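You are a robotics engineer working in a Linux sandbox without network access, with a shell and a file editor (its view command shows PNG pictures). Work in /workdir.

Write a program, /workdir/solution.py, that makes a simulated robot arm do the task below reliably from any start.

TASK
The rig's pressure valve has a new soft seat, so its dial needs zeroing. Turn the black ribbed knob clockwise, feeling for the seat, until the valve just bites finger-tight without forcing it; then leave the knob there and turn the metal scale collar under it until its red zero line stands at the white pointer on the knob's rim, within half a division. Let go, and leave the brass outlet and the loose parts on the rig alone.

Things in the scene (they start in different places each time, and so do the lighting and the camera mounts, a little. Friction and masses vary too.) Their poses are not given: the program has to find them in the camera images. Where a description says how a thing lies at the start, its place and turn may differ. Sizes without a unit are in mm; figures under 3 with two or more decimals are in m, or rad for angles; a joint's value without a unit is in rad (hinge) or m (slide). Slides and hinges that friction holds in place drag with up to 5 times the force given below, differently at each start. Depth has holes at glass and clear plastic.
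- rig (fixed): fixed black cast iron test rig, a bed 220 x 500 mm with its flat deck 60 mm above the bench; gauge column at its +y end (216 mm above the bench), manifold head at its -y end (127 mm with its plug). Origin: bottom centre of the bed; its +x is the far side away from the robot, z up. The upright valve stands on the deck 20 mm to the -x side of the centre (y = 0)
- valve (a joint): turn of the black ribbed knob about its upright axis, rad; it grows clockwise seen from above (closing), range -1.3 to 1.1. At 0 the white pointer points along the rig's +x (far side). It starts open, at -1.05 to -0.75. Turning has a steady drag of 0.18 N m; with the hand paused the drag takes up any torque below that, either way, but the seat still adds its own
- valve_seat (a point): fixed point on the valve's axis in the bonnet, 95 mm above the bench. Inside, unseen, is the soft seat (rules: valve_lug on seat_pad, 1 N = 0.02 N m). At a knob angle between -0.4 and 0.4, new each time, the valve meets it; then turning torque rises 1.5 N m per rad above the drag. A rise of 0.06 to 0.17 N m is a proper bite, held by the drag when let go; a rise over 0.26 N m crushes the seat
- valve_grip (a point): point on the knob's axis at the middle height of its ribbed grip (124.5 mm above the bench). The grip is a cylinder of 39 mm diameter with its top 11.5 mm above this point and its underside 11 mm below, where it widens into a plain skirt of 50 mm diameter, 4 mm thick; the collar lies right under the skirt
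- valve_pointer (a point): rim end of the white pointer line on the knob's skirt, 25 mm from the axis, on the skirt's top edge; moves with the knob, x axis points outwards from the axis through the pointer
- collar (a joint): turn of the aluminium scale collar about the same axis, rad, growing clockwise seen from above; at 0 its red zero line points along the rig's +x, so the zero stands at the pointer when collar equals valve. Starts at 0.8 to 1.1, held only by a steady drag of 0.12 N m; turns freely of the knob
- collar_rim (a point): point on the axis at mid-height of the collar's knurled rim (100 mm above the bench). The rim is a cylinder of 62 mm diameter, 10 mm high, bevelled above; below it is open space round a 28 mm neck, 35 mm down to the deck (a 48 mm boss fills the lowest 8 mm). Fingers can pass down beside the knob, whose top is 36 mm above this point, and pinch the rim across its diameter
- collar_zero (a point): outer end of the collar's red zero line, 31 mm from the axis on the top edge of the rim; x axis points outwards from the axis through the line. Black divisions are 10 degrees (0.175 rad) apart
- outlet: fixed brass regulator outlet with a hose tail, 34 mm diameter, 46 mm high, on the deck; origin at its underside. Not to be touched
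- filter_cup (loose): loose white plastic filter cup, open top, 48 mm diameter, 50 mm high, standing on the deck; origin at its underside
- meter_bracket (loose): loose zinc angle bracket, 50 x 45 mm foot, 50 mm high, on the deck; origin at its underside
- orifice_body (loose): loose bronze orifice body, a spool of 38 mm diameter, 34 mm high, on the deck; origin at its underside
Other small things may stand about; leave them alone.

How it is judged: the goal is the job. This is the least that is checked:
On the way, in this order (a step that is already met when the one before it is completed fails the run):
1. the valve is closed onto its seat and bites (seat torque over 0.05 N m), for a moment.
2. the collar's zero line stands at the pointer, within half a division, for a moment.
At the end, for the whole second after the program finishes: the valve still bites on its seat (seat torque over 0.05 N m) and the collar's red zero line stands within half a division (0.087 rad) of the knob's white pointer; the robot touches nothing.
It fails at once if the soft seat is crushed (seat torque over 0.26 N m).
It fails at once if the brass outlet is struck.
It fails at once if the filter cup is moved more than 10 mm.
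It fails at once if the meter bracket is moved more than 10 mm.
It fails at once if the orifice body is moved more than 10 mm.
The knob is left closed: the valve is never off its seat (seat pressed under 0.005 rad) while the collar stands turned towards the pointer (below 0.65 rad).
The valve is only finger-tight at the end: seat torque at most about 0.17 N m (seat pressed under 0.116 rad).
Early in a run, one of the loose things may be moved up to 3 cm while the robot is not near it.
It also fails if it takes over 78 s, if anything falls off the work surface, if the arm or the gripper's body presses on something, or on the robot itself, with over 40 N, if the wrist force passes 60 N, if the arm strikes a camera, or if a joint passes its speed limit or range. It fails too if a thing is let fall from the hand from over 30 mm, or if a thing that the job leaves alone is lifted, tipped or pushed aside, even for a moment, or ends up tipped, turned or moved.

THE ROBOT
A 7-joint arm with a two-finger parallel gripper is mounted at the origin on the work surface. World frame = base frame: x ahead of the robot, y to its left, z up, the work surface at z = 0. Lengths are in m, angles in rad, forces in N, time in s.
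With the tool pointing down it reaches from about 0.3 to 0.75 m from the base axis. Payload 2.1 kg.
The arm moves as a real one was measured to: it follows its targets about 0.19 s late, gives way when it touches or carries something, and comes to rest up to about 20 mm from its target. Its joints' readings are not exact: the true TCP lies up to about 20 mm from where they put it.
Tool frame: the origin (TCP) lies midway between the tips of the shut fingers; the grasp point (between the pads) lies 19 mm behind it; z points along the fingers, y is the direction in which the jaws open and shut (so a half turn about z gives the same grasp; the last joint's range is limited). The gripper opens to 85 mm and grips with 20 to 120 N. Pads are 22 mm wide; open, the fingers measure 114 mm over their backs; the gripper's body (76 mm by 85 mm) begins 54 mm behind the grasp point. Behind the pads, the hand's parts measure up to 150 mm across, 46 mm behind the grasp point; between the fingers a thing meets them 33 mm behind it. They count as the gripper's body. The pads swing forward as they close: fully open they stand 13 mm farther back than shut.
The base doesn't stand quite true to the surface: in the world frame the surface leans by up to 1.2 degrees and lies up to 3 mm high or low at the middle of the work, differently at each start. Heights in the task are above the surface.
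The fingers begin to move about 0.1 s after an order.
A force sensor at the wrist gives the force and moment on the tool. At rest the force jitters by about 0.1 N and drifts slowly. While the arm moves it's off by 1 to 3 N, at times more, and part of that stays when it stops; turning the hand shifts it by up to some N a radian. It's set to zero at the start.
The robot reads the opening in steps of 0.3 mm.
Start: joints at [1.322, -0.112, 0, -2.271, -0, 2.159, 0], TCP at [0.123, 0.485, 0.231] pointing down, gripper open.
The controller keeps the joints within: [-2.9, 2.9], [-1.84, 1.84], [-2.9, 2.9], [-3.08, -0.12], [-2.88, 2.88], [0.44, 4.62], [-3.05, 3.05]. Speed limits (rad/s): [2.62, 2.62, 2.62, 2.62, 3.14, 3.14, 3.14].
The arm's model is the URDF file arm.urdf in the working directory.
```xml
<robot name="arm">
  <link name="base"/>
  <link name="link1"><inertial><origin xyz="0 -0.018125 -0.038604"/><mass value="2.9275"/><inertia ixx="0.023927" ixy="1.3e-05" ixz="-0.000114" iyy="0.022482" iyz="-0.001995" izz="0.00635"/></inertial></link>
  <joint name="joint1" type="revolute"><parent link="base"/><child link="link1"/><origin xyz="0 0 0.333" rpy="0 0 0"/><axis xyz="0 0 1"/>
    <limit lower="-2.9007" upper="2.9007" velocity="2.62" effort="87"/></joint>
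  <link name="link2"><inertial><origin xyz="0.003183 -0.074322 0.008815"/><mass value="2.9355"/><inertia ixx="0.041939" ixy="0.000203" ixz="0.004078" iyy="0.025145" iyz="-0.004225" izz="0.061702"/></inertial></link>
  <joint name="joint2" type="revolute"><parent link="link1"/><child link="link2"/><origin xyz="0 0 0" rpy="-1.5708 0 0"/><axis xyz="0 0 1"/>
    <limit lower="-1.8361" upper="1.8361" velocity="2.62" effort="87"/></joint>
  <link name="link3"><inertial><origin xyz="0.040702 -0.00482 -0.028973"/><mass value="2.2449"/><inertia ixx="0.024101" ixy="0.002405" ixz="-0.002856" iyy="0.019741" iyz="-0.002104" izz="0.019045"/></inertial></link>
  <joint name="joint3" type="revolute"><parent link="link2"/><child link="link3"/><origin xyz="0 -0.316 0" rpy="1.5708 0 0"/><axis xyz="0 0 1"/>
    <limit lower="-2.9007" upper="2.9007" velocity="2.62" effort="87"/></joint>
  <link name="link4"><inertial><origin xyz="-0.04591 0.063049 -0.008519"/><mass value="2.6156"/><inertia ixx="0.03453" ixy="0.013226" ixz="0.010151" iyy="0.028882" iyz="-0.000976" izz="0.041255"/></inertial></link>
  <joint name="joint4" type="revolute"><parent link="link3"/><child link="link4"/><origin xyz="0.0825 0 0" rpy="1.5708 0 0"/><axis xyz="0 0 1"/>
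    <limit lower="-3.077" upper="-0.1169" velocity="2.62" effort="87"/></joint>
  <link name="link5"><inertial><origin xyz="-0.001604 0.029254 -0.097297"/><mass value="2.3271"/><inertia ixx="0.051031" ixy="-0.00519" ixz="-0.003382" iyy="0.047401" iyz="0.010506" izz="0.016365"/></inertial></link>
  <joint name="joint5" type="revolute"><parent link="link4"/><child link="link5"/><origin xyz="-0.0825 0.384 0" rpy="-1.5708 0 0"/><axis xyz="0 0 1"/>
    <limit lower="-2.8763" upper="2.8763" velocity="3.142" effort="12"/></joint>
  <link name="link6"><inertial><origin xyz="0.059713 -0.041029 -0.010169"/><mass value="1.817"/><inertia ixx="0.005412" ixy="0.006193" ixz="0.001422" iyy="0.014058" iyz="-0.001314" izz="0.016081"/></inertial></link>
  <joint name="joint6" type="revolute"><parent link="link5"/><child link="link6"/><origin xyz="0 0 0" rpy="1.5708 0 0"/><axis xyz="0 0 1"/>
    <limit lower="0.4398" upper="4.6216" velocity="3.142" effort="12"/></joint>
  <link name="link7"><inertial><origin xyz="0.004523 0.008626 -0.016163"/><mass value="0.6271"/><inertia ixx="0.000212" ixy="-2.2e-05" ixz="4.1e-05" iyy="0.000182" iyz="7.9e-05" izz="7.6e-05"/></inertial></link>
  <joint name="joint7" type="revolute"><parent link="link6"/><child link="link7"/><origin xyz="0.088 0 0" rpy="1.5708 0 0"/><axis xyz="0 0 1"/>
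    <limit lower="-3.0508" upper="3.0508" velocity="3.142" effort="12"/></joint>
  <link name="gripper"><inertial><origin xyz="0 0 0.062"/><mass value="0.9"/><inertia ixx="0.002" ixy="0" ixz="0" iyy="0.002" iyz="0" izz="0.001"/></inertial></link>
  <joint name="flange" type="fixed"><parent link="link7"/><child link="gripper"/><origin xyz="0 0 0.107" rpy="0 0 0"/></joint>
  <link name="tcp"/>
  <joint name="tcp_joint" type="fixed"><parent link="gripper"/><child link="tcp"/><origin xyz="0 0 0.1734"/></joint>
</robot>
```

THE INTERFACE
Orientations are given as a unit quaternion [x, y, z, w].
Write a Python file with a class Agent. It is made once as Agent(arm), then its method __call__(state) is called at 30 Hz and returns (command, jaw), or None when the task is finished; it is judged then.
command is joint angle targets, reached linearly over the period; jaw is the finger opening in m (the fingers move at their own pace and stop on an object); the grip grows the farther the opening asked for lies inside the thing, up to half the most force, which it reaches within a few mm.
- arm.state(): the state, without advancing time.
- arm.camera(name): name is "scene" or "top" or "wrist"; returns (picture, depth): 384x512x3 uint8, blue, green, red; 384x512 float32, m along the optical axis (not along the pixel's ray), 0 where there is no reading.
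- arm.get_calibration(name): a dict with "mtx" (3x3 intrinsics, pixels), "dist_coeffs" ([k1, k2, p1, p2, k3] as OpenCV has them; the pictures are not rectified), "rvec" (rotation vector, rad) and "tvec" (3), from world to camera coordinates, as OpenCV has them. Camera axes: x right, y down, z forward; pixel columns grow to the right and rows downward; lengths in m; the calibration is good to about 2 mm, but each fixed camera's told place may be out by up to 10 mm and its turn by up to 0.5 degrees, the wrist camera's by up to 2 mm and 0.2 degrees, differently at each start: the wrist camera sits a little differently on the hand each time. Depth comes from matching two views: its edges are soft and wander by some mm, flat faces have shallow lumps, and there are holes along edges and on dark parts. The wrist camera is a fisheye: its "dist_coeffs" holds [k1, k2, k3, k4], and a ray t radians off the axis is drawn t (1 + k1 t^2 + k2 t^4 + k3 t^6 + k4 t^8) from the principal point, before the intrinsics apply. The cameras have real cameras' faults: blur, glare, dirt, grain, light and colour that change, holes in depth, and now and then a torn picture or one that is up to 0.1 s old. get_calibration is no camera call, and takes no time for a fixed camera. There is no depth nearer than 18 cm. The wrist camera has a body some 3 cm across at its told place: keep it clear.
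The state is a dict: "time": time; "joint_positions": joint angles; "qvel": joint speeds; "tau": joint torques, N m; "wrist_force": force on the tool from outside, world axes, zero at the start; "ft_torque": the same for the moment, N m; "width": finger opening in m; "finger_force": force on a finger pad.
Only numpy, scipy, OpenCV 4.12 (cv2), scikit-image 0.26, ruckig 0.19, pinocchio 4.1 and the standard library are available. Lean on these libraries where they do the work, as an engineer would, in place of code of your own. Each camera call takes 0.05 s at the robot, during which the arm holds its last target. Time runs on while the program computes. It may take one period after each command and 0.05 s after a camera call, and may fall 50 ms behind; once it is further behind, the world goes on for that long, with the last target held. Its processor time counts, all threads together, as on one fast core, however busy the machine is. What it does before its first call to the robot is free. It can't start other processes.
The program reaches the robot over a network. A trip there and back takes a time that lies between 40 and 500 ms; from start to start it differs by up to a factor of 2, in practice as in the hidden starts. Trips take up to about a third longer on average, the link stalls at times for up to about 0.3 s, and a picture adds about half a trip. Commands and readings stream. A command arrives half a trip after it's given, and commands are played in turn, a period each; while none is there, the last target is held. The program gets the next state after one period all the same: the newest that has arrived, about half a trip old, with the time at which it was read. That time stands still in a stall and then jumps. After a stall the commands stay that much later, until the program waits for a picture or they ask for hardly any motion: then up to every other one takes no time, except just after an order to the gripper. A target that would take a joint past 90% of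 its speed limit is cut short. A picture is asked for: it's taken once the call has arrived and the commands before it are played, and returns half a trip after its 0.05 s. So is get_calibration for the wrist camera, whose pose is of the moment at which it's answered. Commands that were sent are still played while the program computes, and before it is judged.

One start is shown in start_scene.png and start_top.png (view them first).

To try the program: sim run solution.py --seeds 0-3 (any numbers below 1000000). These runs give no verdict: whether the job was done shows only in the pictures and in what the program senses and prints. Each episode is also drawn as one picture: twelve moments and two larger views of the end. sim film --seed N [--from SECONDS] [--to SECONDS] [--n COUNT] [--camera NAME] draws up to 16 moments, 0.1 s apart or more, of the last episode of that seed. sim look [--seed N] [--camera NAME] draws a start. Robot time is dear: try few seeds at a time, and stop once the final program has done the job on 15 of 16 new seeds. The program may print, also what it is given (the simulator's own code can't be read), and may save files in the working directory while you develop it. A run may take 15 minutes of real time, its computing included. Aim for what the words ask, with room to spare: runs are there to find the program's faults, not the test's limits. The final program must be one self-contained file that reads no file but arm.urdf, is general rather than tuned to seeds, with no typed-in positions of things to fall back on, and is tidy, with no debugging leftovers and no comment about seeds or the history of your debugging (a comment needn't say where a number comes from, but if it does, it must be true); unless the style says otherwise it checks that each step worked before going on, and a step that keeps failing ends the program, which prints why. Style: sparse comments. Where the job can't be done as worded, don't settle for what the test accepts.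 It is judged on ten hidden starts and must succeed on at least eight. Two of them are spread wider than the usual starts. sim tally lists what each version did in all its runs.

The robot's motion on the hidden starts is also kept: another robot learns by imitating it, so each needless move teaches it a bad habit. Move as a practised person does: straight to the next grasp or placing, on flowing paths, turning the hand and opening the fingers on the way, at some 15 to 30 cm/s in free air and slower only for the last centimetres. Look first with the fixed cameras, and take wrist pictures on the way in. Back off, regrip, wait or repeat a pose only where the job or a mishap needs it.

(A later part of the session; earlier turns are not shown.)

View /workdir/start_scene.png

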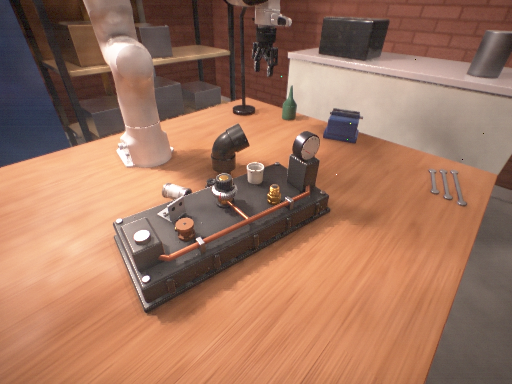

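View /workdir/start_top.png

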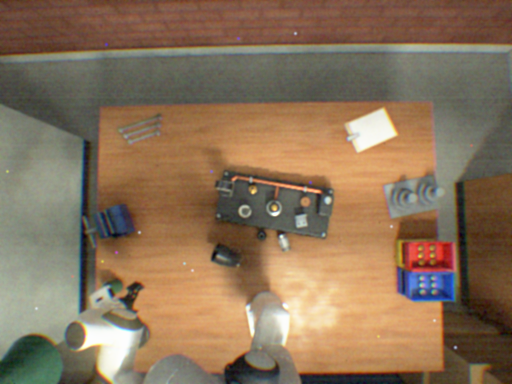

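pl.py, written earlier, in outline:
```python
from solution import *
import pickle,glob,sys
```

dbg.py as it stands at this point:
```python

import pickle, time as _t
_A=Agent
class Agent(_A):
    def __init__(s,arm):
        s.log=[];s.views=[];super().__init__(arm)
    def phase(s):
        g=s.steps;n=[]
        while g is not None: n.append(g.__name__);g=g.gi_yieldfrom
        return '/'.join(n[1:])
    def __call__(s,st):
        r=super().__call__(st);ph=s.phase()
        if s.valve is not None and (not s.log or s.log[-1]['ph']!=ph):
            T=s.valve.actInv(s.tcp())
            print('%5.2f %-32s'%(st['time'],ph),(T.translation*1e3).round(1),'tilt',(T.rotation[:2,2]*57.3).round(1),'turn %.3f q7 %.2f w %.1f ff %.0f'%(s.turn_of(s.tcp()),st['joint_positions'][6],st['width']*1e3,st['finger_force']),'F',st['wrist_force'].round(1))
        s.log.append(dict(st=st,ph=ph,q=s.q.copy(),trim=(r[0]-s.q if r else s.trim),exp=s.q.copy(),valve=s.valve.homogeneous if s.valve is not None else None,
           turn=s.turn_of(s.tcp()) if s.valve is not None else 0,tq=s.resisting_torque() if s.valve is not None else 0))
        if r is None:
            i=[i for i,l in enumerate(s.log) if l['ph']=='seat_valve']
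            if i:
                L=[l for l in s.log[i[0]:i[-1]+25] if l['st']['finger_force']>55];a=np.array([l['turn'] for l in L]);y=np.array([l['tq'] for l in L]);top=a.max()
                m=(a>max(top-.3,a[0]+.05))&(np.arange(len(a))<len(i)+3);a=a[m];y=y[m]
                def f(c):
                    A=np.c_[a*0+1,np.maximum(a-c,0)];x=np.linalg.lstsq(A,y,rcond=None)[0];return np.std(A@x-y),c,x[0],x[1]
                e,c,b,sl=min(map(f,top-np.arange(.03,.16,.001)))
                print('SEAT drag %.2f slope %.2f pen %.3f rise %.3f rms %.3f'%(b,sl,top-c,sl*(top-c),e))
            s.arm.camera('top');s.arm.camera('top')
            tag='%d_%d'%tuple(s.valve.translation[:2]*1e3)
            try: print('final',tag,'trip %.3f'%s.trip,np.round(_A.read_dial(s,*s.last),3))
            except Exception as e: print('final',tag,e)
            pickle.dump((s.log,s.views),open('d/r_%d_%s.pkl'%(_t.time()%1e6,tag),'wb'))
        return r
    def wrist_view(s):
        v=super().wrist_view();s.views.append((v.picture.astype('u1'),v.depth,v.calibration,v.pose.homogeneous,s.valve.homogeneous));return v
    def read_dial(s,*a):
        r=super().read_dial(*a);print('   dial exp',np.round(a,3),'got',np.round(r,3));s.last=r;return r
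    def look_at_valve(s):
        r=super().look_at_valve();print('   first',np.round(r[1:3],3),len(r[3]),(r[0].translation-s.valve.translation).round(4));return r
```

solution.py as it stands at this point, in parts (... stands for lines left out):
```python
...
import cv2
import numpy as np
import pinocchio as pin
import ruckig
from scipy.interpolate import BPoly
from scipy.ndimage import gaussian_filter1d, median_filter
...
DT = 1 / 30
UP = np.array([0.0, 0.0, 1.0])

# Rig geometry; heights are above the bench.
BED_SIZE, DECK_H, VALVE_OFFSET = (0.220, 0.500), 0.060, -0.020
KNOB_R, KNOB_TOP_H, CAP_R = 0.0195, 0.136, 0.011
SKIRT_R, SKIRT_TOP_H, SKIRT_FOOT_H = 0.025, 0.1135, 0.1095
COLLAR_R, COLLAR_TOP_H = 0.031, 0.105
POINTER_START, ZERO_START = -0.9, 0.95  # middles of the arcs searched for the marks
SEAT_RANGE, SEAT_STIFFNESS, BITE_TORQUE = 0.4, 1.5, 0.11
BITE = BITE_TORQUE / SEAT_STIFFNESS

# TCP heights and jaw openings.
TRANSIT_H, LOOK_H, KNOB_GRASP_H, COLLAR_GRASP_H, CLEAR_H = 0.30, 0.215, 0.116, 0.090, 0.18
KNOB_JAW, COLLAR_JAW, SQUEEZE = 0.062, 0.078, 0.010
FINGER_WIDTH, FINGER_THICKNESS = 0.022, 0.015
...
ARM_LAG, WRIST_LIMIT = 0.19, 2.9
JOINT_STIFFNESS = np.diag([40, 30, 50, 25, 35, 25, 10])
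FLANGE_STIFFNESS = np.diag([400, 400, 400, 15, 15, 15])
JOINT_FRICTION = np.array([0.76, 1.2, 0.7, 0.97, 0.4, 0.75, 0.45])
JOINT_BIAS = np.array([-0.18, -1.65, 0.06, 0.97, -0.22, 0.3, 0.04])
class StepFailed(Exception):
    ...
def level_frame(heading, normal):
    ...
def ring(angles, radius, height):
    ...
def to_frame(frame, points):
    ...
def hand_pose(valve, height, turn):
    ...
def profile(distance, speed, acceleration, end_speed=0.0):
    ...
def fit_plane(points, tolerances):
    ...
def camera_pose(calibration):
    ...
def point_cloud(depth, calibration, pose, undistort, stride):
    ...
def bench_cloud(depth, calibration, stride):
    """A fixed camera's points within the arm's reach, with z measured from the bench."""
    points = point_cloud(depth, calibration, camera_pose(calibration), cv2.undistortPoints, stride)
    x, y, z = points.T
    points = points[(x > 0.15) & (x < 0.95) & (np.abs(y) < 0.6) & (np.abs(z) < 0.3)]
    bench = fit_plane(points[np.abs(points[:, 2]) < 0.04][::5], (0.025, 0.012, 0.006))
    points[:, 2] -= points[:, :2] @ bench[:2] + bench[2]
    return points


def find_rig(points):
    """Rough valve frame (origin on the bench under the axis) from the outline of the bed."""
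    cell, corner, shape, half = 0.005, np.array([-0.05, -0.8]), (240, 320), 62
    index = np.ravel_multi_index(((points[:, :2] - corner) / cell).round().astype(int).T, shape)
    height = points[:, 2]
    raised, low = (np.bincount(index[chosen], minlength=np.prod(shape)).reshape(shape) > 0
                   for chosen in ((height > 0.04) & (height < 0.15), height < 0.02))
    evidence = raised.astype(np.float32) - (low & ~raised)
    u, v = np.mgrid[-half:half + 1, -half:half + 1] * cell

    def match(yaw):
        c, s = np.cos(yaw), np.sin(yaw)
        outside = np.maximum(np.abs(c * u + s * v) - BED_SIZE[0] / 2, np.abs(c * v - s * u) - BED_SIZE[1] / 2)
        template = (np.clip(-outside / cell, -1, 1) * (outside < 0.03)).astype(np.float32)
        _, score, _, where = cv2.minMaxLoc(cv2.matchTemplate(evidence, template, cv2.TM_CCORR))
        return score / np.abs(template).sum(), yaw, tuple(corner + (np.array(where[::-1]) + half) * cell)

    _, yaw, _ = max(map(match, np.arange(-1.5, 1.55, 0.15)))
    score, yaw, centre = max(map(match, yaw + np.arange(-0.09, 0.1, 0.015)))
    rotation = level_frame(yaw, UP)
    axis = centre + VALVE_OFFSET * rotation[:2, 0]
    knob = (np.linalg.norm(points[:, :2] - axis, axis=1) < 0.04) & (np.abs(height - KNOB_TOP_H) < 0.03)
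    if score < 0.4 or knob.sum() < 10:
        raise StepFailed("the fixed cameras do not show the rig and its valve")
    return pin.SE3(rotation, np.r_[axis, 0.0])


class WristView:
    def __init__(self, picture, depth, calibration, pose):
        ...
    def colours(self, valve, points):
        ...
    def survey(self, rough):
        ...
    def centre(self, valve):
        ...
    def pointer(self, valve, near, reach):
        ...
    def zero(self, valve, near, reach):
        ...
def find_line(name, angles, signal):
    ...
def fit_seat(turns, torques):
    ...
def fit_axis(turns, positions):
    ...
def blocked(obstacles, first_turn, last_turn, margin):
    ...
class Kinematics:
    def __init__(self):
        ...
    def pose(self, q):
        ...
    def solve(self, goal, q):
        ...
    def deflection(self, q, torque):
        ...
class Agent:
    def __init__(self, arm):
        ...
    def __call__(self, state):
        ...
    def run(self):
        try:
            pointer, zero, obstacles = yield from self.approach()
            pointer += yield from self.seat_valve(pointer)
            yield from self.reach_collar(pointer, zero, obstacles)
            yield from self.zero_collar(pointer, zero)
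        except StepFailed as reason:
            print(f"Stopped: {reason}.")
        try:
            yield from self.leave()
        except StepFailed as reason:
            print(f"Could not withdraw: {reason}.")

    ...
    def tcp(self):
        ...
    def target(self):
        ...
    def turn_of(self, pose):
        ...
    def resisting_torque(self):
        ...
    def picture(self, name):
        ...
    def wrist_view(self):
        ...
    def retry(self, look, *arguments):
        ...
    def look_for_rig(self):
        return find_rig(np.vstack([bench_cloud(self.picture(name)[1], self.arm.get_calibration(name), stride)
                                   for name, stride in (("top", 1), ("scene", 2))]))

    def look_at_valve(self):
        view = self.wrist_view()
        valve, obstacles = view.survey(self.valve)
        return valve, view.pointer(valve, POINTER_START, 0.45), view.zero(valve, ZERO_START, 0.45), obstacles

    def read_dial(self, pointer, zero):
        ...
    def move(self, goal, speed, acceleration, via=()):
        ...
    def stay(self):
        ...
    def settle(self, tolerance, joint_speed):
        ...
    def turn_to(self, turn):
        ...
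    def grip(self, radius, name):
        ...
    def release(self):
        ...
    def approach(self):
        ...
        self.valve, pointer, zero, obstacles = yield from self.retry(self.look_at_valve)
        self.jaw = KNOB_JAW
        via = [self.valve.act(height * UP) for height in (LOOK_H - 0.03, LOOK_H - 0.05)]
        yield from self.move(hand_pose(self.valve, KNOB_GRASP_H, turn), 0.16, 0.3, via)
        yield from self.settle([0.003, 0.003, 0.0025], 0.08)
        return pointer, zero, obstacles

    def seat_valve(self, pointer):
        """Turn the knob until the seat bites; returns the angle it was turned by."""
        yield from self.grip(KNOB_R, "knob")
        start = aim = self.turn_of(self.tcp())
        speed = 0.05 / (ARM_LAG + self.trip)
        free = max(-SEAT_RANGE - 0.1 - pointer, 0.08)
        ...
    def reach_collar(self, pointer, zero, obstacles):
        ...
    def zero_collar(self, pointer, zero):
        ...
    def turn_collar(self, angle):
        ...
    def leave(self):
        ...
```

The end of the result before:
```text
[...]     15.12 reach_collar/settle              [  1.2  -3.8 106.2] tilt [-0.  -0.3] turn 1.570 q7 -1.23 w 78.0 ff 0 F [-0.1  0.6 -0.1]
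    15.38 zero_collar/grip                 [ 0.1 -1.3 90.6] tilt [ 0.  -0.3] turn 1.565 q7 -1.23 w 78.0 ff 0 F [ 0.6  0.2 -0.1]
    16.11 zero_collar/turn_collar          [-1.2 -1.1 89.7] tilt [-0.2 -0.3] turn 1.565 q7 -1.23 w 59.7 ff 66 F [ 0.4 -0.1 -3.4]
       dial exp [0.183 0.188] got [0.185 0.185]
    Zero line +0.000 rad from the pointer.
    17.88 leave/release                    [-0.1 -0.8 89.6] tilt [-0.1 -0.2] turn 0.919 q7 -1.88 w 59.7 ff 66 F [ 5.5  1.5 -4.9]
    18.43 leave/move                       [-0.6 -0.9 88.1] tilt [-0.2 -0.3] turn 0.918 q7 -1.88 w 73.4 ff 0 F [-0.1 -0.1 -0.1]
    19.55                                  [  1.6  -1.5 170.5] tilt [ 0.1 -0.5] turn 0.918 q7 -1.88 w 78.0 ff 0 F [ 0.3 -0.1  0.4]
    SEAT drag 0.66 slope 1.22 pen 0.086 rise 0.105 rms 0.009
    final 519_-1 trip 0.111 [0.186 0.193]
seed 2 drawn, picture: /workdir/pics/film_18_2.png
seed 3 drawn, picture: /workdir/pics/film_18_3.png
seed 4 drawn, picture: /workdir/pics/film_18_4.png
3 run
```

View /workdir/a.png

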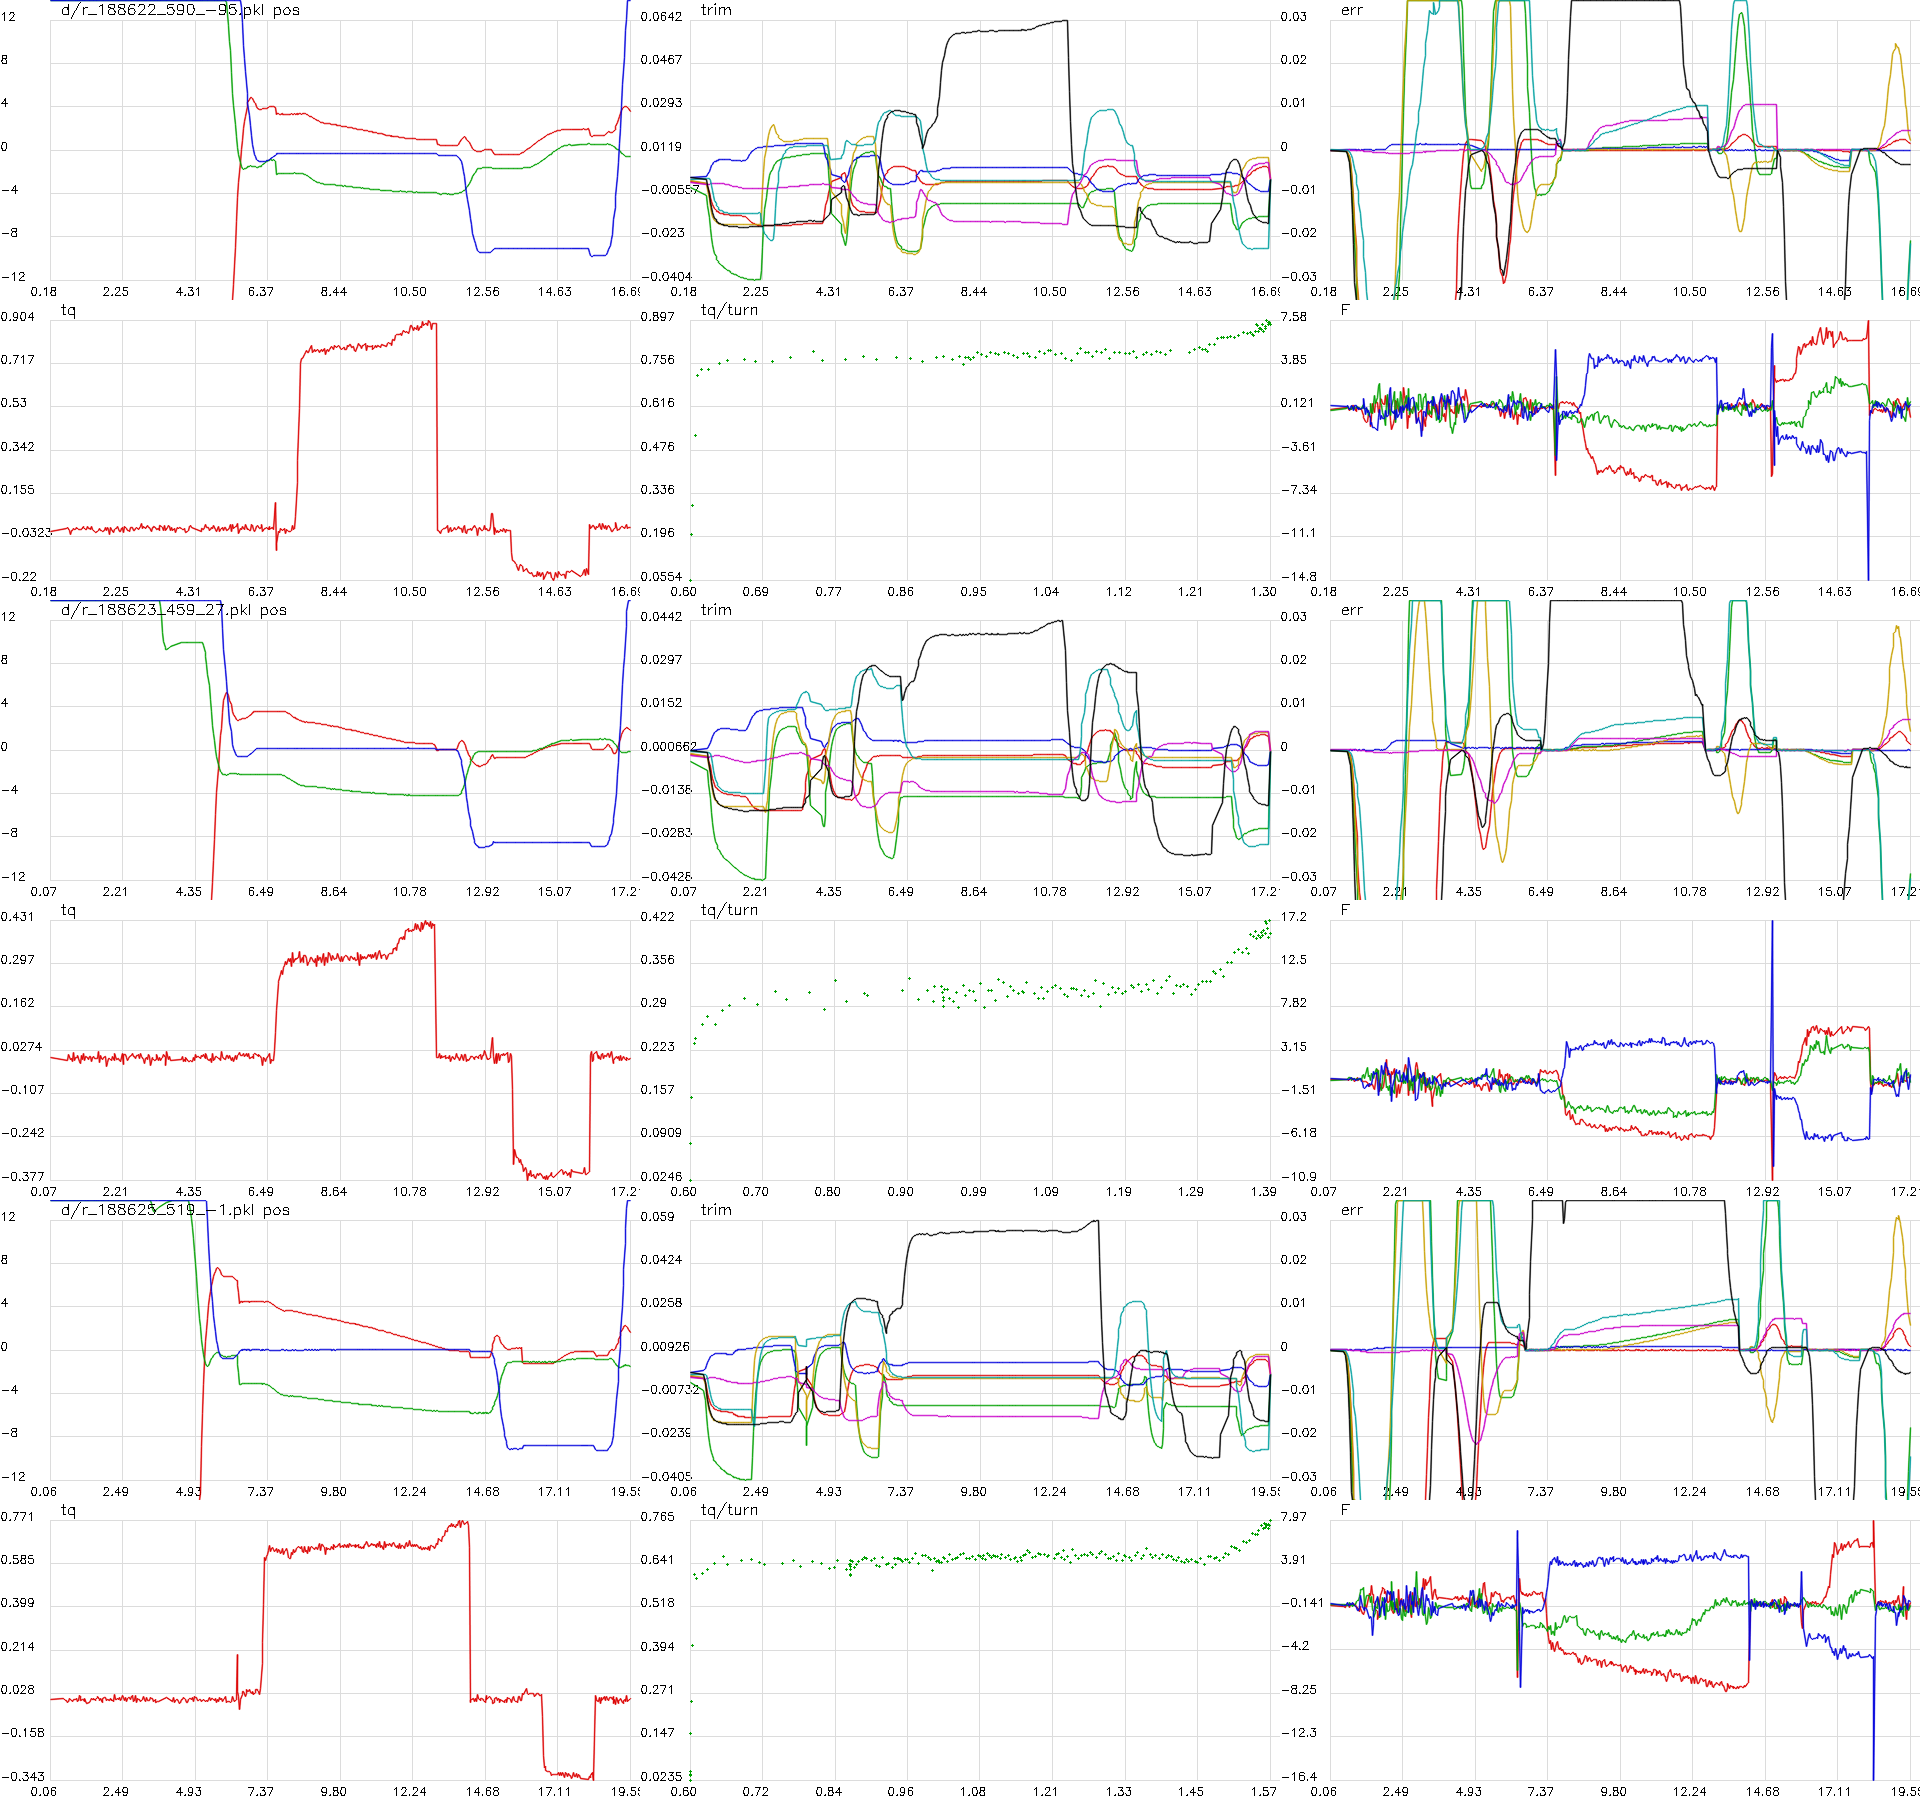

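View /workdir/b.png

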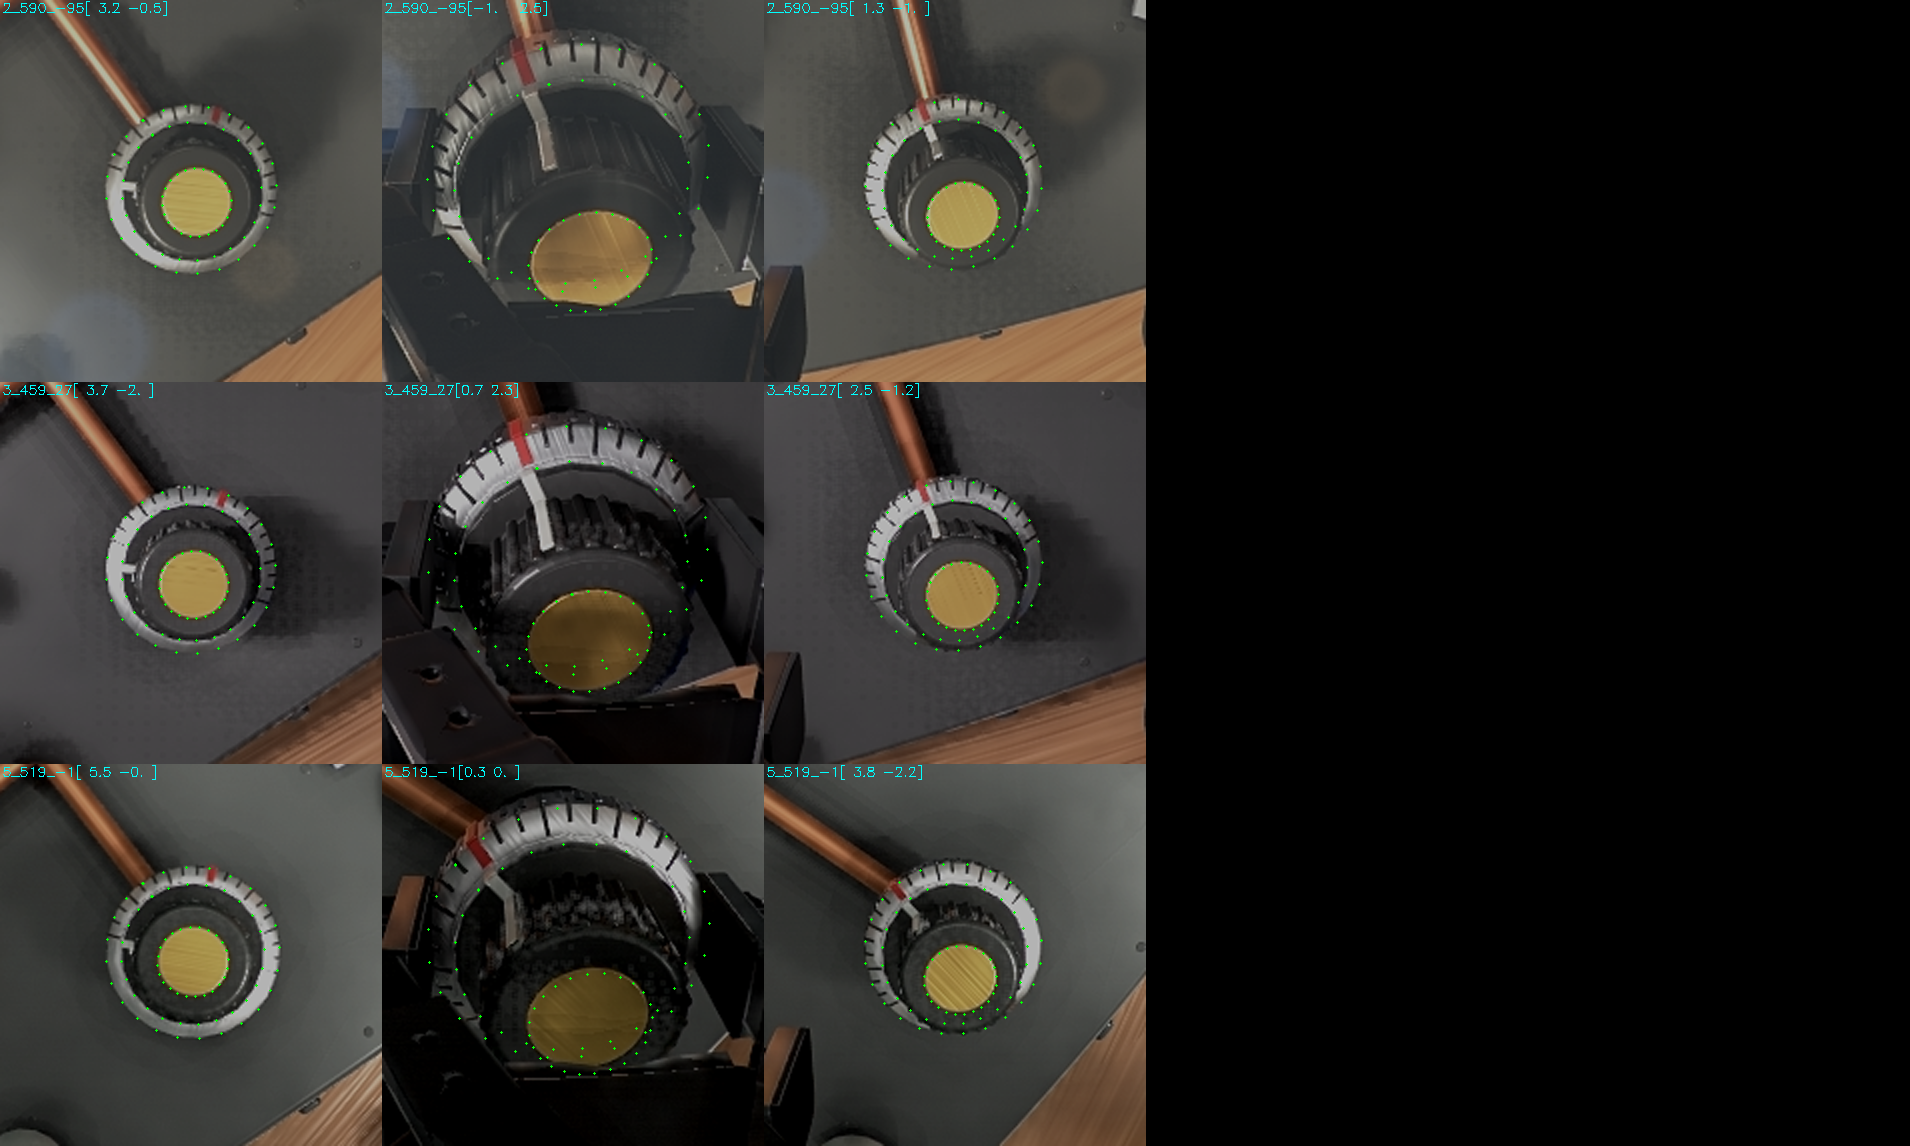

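```bash
cd /workdir; python - <<'E'
from pl import *
for f in sorted(glob.glob('d/r_*')):
    log,_=pickle.load(open(f,'rb'));s=[l for l in log if l['ph']=='seat_valve']
    a=np.array([l['turn'] for l in s]);y=np.array([[l['tq'],l['st']['tau'][6]] for l in s])
    m=a>a[-1]-.075;b=(a>a[-1]-.3)&(a<a[-1]-.13)
    print(np.polyfit(a[m],y[m],1)[0].round(2),y[b].mean(0).round(3),(y[-5:].mean(0)-y[b].mean(0)).round(3),y[b].std(0).round(3))
s=open('solution.py').read()
s=s.replace('0.4, 1.5, 0.11','0.4, 1.5, 0.10')
s=s.replace('''with z measured from the bench."""''','''with z measured from the bench, and its normal."""''')
s=s.replace('''bench[2]
    return points
''','''bench[2]
    return points, np.r_[-bench[:2], 1]
''').replace('def find_rig(points):','def find_rig(points, normal):').replace('level_frame(yaw, UP)','level_frame(yaw, normal)')
s=s.replace('''        return find_rig(np.vstack([bench_cloud(self.picture(name)[1], self.arm.get_calibration(name), stride)
                                   for name, stride in (("top", 1), ("scene", 2))]))
''','''        clouds, normals = zip(*(bench_cloud(self.picture(name)[1], self.arm.get_calibration(name), stride)
                                for name, stride in (("top", 1), ("scene", 2))))
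        return find_rig(np.vstack(clouds), np.mean(normals, 0))
''')
s=s.replace('''        return valve, view.pointer(valve, POINTER_START, 0.45), view.zero(valve, ZERO_START, 0.45), obstacles
''','''        pointer, zero = view.pointer(valve, POINTER_START, 0.45), view.zero(valve, ZERO_START, 0.45)
        # Lean that the fixed cameras did not see is the hand's own: it must not slant the way down.
        drop = to_frame(valve, self.tcp().translation)[2] - KNOB_GRASP_H
        valve.translation += drop * (valve.rotation - self.valve.rotation)[:, 2]
        return valve, pointer, zero, obstacles
''')
open('solution.py','w').write(s)
E
sed -i 's/^import pickle, time as _t/import pickle, time as _t; np.set_printoptions(suppress=True)/' dbg.py
cat solution.py dbg.py > dev.py; cp dev.py dev2.py; cat >> dev2.py <<'E'
    def leave(s):
        yield from super().leave()
        for j in range(4):
            for i in range(30 if j==0 else 150): yield
            s.read_dial(*s.last)
E
sim run dev2.py --seeds 5; sim run dev.py --seeds 6-8
```

```text
[1.06 1.15] [0.261 0.707] [0.103 0.096] [0.008 0.005]
[1.02 1.03] [0.703 1.133] [0.1   0.092] [0.009 0.006]
[0.83 1.07] [0.788 1.183] [0.099 0.099] [0.009 0.01 ]
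[1.01 1.24] [0.316 0.712] [0.093 0.103] [0.009 0.006]
[1.22 1.1 ] [0.659 1.059] [0.092 0.109] [0.009 0.009]
seed 5: ran (33.98 s, 0.05 s of it while the program computed)
  peaks (forces smoothed over 0.04 s; joint_speed as a share of its limit): {'wrist_N': 13.9, 'joint_speed': 0.4}
  printed:
     0.05 approach/move                    [-405.4  323.1  224. ] tilt [ 0.2 -0.9] turn 1.670 q7 -0.00 w 85.4 ff 0 F [-0.3 -0.   0.2]
     3.17 approach/settle                  [-36.7   9.5 225.5] tilt [ 0.3 -0.4] turn 0.630 q7 -2.11 w 84.9 ff 0 F [ 0.7 -2.5  0.5]
       first [-0.913  0.984] 0 [ 0.014  -0.0021  0.009 ]
     3.44 approach/move                    [-39.3   7.3 204.8] tilt [-2.3 -0.3] turn 0.600 q7 -2.14 w 84.9 ff 0 F [-0.4 -0.7 -0.3]
     5.09 approach/settle                  [  1.4  -0.5 123.9] tilt [-0.4  0. ] turn 0.598 q7 -2.18 w 62.0 ff 0 F [-0.3  0.5 -0.6]
     5.26 seat_valve/grip                  [  0.1  -1.2 114.7] tilt [-0.4 -0.1] turn 0.598 q7 -2.18 w 62.0 ff 0 F [ 0.1 -0.7 -0.4]
     6.03 seat_valve                       [  0.3  -0.4 116.3] tilt [-0.1  0. ] turn 0.600 q7 -2.17 w 37.0 ff 62 F [ 0.8 -0.3 -1. ]
    Valve seated with a rise of about 0.10 N m.
     9.37 reach_collar/release             [  0.6  -2.3 116.3] tilt [-0.3 -0.2] turn 1.241 q7 -1.53 w 37.0 ff 63 F [-5.1 -3.5  4.3]
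     9.73 reach_collar/move                [  0.2  -2.6 115.7] tilt [-0.4 -0.3] turn 1.247 q7 -1.52 w 52.8 ff 0 F [-0.1 -0.   0.3]
    10.56 reach_collar/settle              [  0.6  -1.7 102.4] tilt [ 0.1 -0.1] turn 1.242 q7 -1.53 w 78.0 ff 0 F [-0.6 -0.5  0.4]
    10.77 zero_collar/grip                 [-0.5 -0.8 90.9] tilt [-0.1 -0.1] turn 1.240 q7 -1.53 w 78.0 ff 0 F [ 0.4  0.2 -0.5]
    11.43 zero_collar/turn_collar          [-0.8 -0.8 89.6] tilt [-0.1 -0.1] turn 1.239 q7 -1.53 w 59.4 ff 70 F [ 1.5  0.  -2.8]
       dial exp [-0.271 -0.267] got [-0.283 -0.27 ]
    Zero line +0.014 rad from the pointer.
    13.77 leave/leave/release              [ 0.8  1.4 89.6] tilt [ 0.1 -0. ] turn -0.017 q7 -2.78 w 59.4 ff 70 F [ 5.1  2.9 -5.6]
    14.25 leave/leave/move                 [ 0.2  1.3 88. ] tilt [-0.1 -0.1] turn -0.018 q7 -2.78 w 74.5 ff 0 F [ 0.2 -0.8  0.1]
    15.26 leave                            [  2.2   1.2 163.3] tilt [-0.1 -0.2] turn -0.017 q7 -2.78 w 78.0 ff 0 F [-1.5 -0.8  0.4]
       dial exp [-0.283 -0.27 ] got [-0.277 -0.268]
       dial exp [-0.277 -0.268] got [-0.28  -0.271]
       dial exp [-0.28  -0.271] got [-0.279 -0.27 ]
       dial exp [-0.279 -0.27 ] got [-0.28  -0.271]
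    31.88                                  [ -0.7  -0.1 180. ] tilt [-0.2 -0.2] turn -0.017 q7 -2.78 w 78.0 ff 0 F [-0.2 -0.9 -0. ]
    SEAT drag 0.53 slope 1.13 pen 0.084 rise 0.095 rms 0.010
    final 487_107 trip 0.078 [-0.279 -0.27 ]
seed 5 drawn, picture: /workdir/pics/film_19_5.png
1 run
seed 6: ran (19.81 s)
  peaks (forces smoothed over 0.04 s; joint_speed as a share of its limit): {'wrist_N': 12.11, 'joint_speed': 0.38}
  printed:
     0.05 approach/move                    [-464.2  418.2  224.8] tilt [ 0.7 -0.1] turn 1.729 q7 0.00 w 85.4 ff 0 F [-0.2  0.   0.1]
     3.45 approach/settle                  [-57.7  26.  246.6] tilt [ 0.5 -0. ] turn 0.682 q7 -2.25 w 84.9 ff 0 F [-0.5  0.   1.8]
       first [-0.998  1.024] 0 [ 0.014  -0.0075  0.012 ]
     3.92 approach/move                    [-40.4  13.9 202.1] tilt [-2.   0.7] turn 0.601 q7 -2.37 w 84.9 ff 0 F [-0.8  0.2 -0.5]
     5.63 approach/settle                  [  1.5  -0.6 119.5] tilt [-0.5  0.1] turn 0.597 q7 -2.40 w 62.0 ff 0 F [-0.3  0.6  0. ]
     5.73 seat_valve/grip                  [  0.7  -0.8 114.5] tilt [-0.5  0. ] turn 0.598 q7 -2.40 w 62.0 ff 0 F [-1.2  0.  -0.2]
     6.47 seat_valve                       [  0.3  -0.4 115.5] tilt [-0.1  0. ] turn 0.599 q7 -2.39 w 37.0 ff 62 F [-0.1 -0.3 -0.9]
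    Valve seated with a rise of about 0.10 N m.
    11.81 reach_collar/release             [ -0.1  -1.8 115.6] tilt [-0.4 -0.3] turn 1.634 q7 -1.35 w 37.0 ff 63 F [-6.  -1.1  4.4]
    12.17 reach_collar/move                [ -0.6  -1.9 114.9] tilt [-0.5 -0.3] turn 1.640 q7 -1.35 w 51.5 ff 0 F [0.1 0.4 0.4]
    13.00 reach_collar/settle              [  0.6  -1.4 106.5] tilt [-0.  -0.2] turn 1.635 q7 -1.35 w 78.0 ff 0 F [-0.6 -0.4  0.2]
    13.27 zero_collar/grip                 [-0.1 -0.8 90.5] tilt [-0.1 -0.1] turn 1.634 q7 -1.35 w 78.0 ff 0 F [-0.4 -0.  -0.6]
    13.87 zero_collar/turn_collar          [-1.2 -0.7 89.2] tilt [-0.2 -0.2] turn 1.634 q7 -1.35 w 59.4 ff 68 F [ 2.  -0.5 -3.5]
       dial exp [0.037 0.042] got [0.039 0.061]
    Zero line +0.022 rad from the pointer.
    16.07 leave/release                    [ 0.2 -0.2 89.1] tilt [-0.1 -0.1] turn 0.646 q7 -2.33 w 59.4 ff 68 F [ 4.2  2.1 -4. ]
    16.63 leave/move                       [-0.3 -0.2 87.2] tilt [-0.2 -0.1] turn 0.646 q7 -2.34 w 76.5 ff 0 F [-0.8 -0.2  0.7]
    17.73                                  [  1.6  -1.2 153.7] tilt [-0.3 -0.4] turn 0.647 q7 -2.34 w 78.0 ff 0 F [-0.5 -0.3 -0. ]
    SEAT drag 0.86 slope 1.05 pen 0.087 rise 0.091 rms 0.009
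    final 558_19 trip 0.094 [0.037 0.062]
seed 7: ran (17.77 s, 0.05 s of it while the program computed)
  peaks (forces smoothed over 0.04 s; joint_speed as a share of its limit): {'wrist_N': 14.44, 'joint_speed': 0.41}
  printed:
     0.06 approach/move                    [-386.6  331.1  226.7] tilt [-0.3 -1.1] turn 1.625 q7 0.00 w 85.4 ff 0 F [-0.1 -0.  -0.1]
     3.04 approach/settle                  [-43.2  16.  241.3] tilt [ 0.7 -0.2] turn 0.660 q7 -2.03 w 84.9 ff 0 F [ 0.4 -0.5  0.2]
       first [-0.874  1.071] 0 [0.0199 0.0006 0.0108]
     3.41 approach/move                    [-45.    3.4 203.8] tilt [-2.1 -0.3] turn 0.599 q7 -2.11 w 84.9 ff 0 F [-0.7  0.2 -0. ]
     5.13 approach/settle                  [  0.9  -0.4 120.5] tilt [-0.4  0. ] turn 0.597 q7 -2.16 w 62.0 ff 0 F [-0.7 -0.2 -0.7]
     5.23 seat_valve/grip                  [  0.2  -0.9 115.5] tilt [-0.4 -0.1] turn 0.598 q7 -2.15 w 62.0 ff 0 F [-0.4  0.3 -0.4]
     5.93 seat_valve                       [ -0.6  -1.6 116.2] tilt [-0.  -0.1] turn 0.600 q7 -2.15 w 37.0 ff 64 F [ 0.7 -0.4 -1.2]
    Valve seated with a rise of about 0.10 N m.
     9.67 reach_collar/release             [  0.4  -1.7 116.2] tilt [-0.2 -0.2] turn 1.331 q7 -1.42 w 37.0 ff 64 F [-4.9 -2.7  4. ]
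     9.97 reach_collar/move                [ -0.1  -1.9 115.7] tilt [-0.3 -0.3] turn 1.335 q7 -1.41 w 50.2 ff 0 F [0.  0.  0.5]
    10.80 reach_collar/settle              [ 0.2 -1.4 99.1] tilt [ 0.2 -0. ] turn 1.332 q7 -1.41 w 78.0 ff 0 F [-1.   0.1 -0.3]
    10.97 zero_collar/grip                 [-0.5 -1.1 91.1] tilt [-0.  -0.1] turn 1.331 q7 -1.41 w 78.0 ff 0 F [ 0.3  0.4 -0.9]
    11.77 zero_collar/turn_collar          [-0.7 -0.8 90.7] tilt [-0.1 -0.2] turn 1.330 q7 -1.41 w 59.4 ff 68 F [ 0.2 -1.2 -1. ]
       dial exp [-0.144 -0.139] got [-0.179 -0.152]
    Zero line +0.027 rad from the pointer.
    14.23 leave/release                    [ 0.5  0.3 90.7] tilt [-0.  -0.1] turn 0.115 q7 -2.62 w 59.4 ff 67 F [ 4.5  4.4 -6. ]
    14.73 leave/move                       [ 0.   0.2 89.4] tilt [-0.2 -0.2] turn 0.113 q7 -2.63 w 74.5 ff 0 F [-0.5  0.3  0.3]
    15.83                                  [  1.4  -0.2 168.8] tilt [-0.2 -0.3] turn 0.114 q7 -2.63 w 78.0 ff 0 F [ 0.3 -0.1 -0.3]
    SEAT drag 0.47 slope 1.00 pen 0.090 rise 0.090 rms 0.008
    final 458_89 trip 0.089 [-0.162 -0.141]
seed 8: ran (22.88 s, 0.05 s of it while the program computed)
  peaks (forces smoothed over 0.04 s; joint_speed as a share of its limit): {'wrist_N': 13.52, 'joint_speed': 0.46}
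  printed:
     0.10 approach/move                    [-244.6  560.2  231.5] tilt [0.3 0.2] turn 2.015 q7 0.00 w 85.4 ff 0 F [-0.2 -0.2 -0.1]
     3.67 approach/settle                  [-52.2  45.5 254. ] tilt [0.9 0. ] turn 0.731 q7 -2.56 w 84.9 ff 0 F [2.8 0.1 0.8]
       first [-0.88   0.947] 0 [ 0.011  -0.0032  0.0086]
     4.21 approach/move                    [-39.   10.8 205.9] tilt [-1.6  1.5] turn 0.602 q7 -2.76 w 84.9 ff 0 F [ 1.2  0.2 -0.6]
     5.97 approach/settle                  [  1.2  -0.7 125. ] tilt [-0.4  0.2] turn 0.599 q7 -2.74 w 62.0 ff 0 F [ 1.9 -0.8 -0.7]
     6.17 seat_valve/grip                  [ -0.3  -0.2 114.4] tilt [-0.5  0.1] turn 0.599 q7 -2.74 w 62.0 ff 0 F [ 1.9  0.3 -0.5]
     6.93 seat_valve                       [ -0.1  -0.1 116.5] tilt [-0.1  0. ] turn 0.599 q7 -2.74 w 37.0 ff 62 F [ 2.7  0.2 -1.1]
    Valve seated with a rise of about 0.10 N m.
    14.68 reach_collar/release             [ -0.1  -0.5 116.5] tilt [-0.2 -0.1] turn 1.691 q7 -1.64 w 37.0 ff 62 F [-3.7 -2.2  3.6]
    15.13 reach_collar/move                [ -0.5  -0.5 116. ] tilt [-0.2 -0.1] turn 1.697 q7 -1.64 w 53.8 ff 0 F [ 0.4  0.2 -0.3]
    15.96 reach_collar/settle              [  0.2  -0.1 108.9] tilt [ 0.1 -0.1] turn 1.692 q7 -1.64 w 78.0 ff 0 F [ 0.4 -0.6  0.1]
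    16.30 zero_collar/grip                 [-0.9  0.9 89.9] tilt [-0.1  0.1] turn 1.691 q7 -1.64 w 78.0 ff 0 F [-0.1  0.  -0.4]
    17.04 zero_collar/turn_collar          [-0.6  0.6 90.1] tilt [-0.1  0.1] turn 1.692 q7 -1.64 w 59.4 ff 70 F [ 1.6  0.3 -2.4]
       dial exp [0.212 0.217] got [0.219 0.241]
    Zero line +0.022 rad from the pointer.
    18.94 leave/release                    [-0.3  0.7 90. ] tilt [-0.1  0. ] turn 0.957 q7 -2.37 w 59.4 ff 69 F [ 6.   2.9 -5.3]
    19.59 leave/move                       [-0.7  0.8 88.7] tilt [-0.2  0.1] turn 0.955 q7 -2.38 w 75.5 ff 0 F [1.5 0.2 0.3]
    20.69                                  [  0.6  -1.2 164.8] tilt [-0.3 -0.3] turn 0.955 q7 -2.38 w 78.0 ff 0 F [1.8 0.2 0.7]
    SEAT drag 0.48 slope 1.07 pen 0.088 rise 0.094 rms 0.008
    final 480_-21 trip 0.150 [0.214 0.236]
seed 6 drawn, picture: /workdir/pics/film_22_6.png
seed 7 drawn, picture: /workdir/pics/film_22_7.png
seed 8 drawn, picture: /workdir/pics/film_22_8.png
3 run
```

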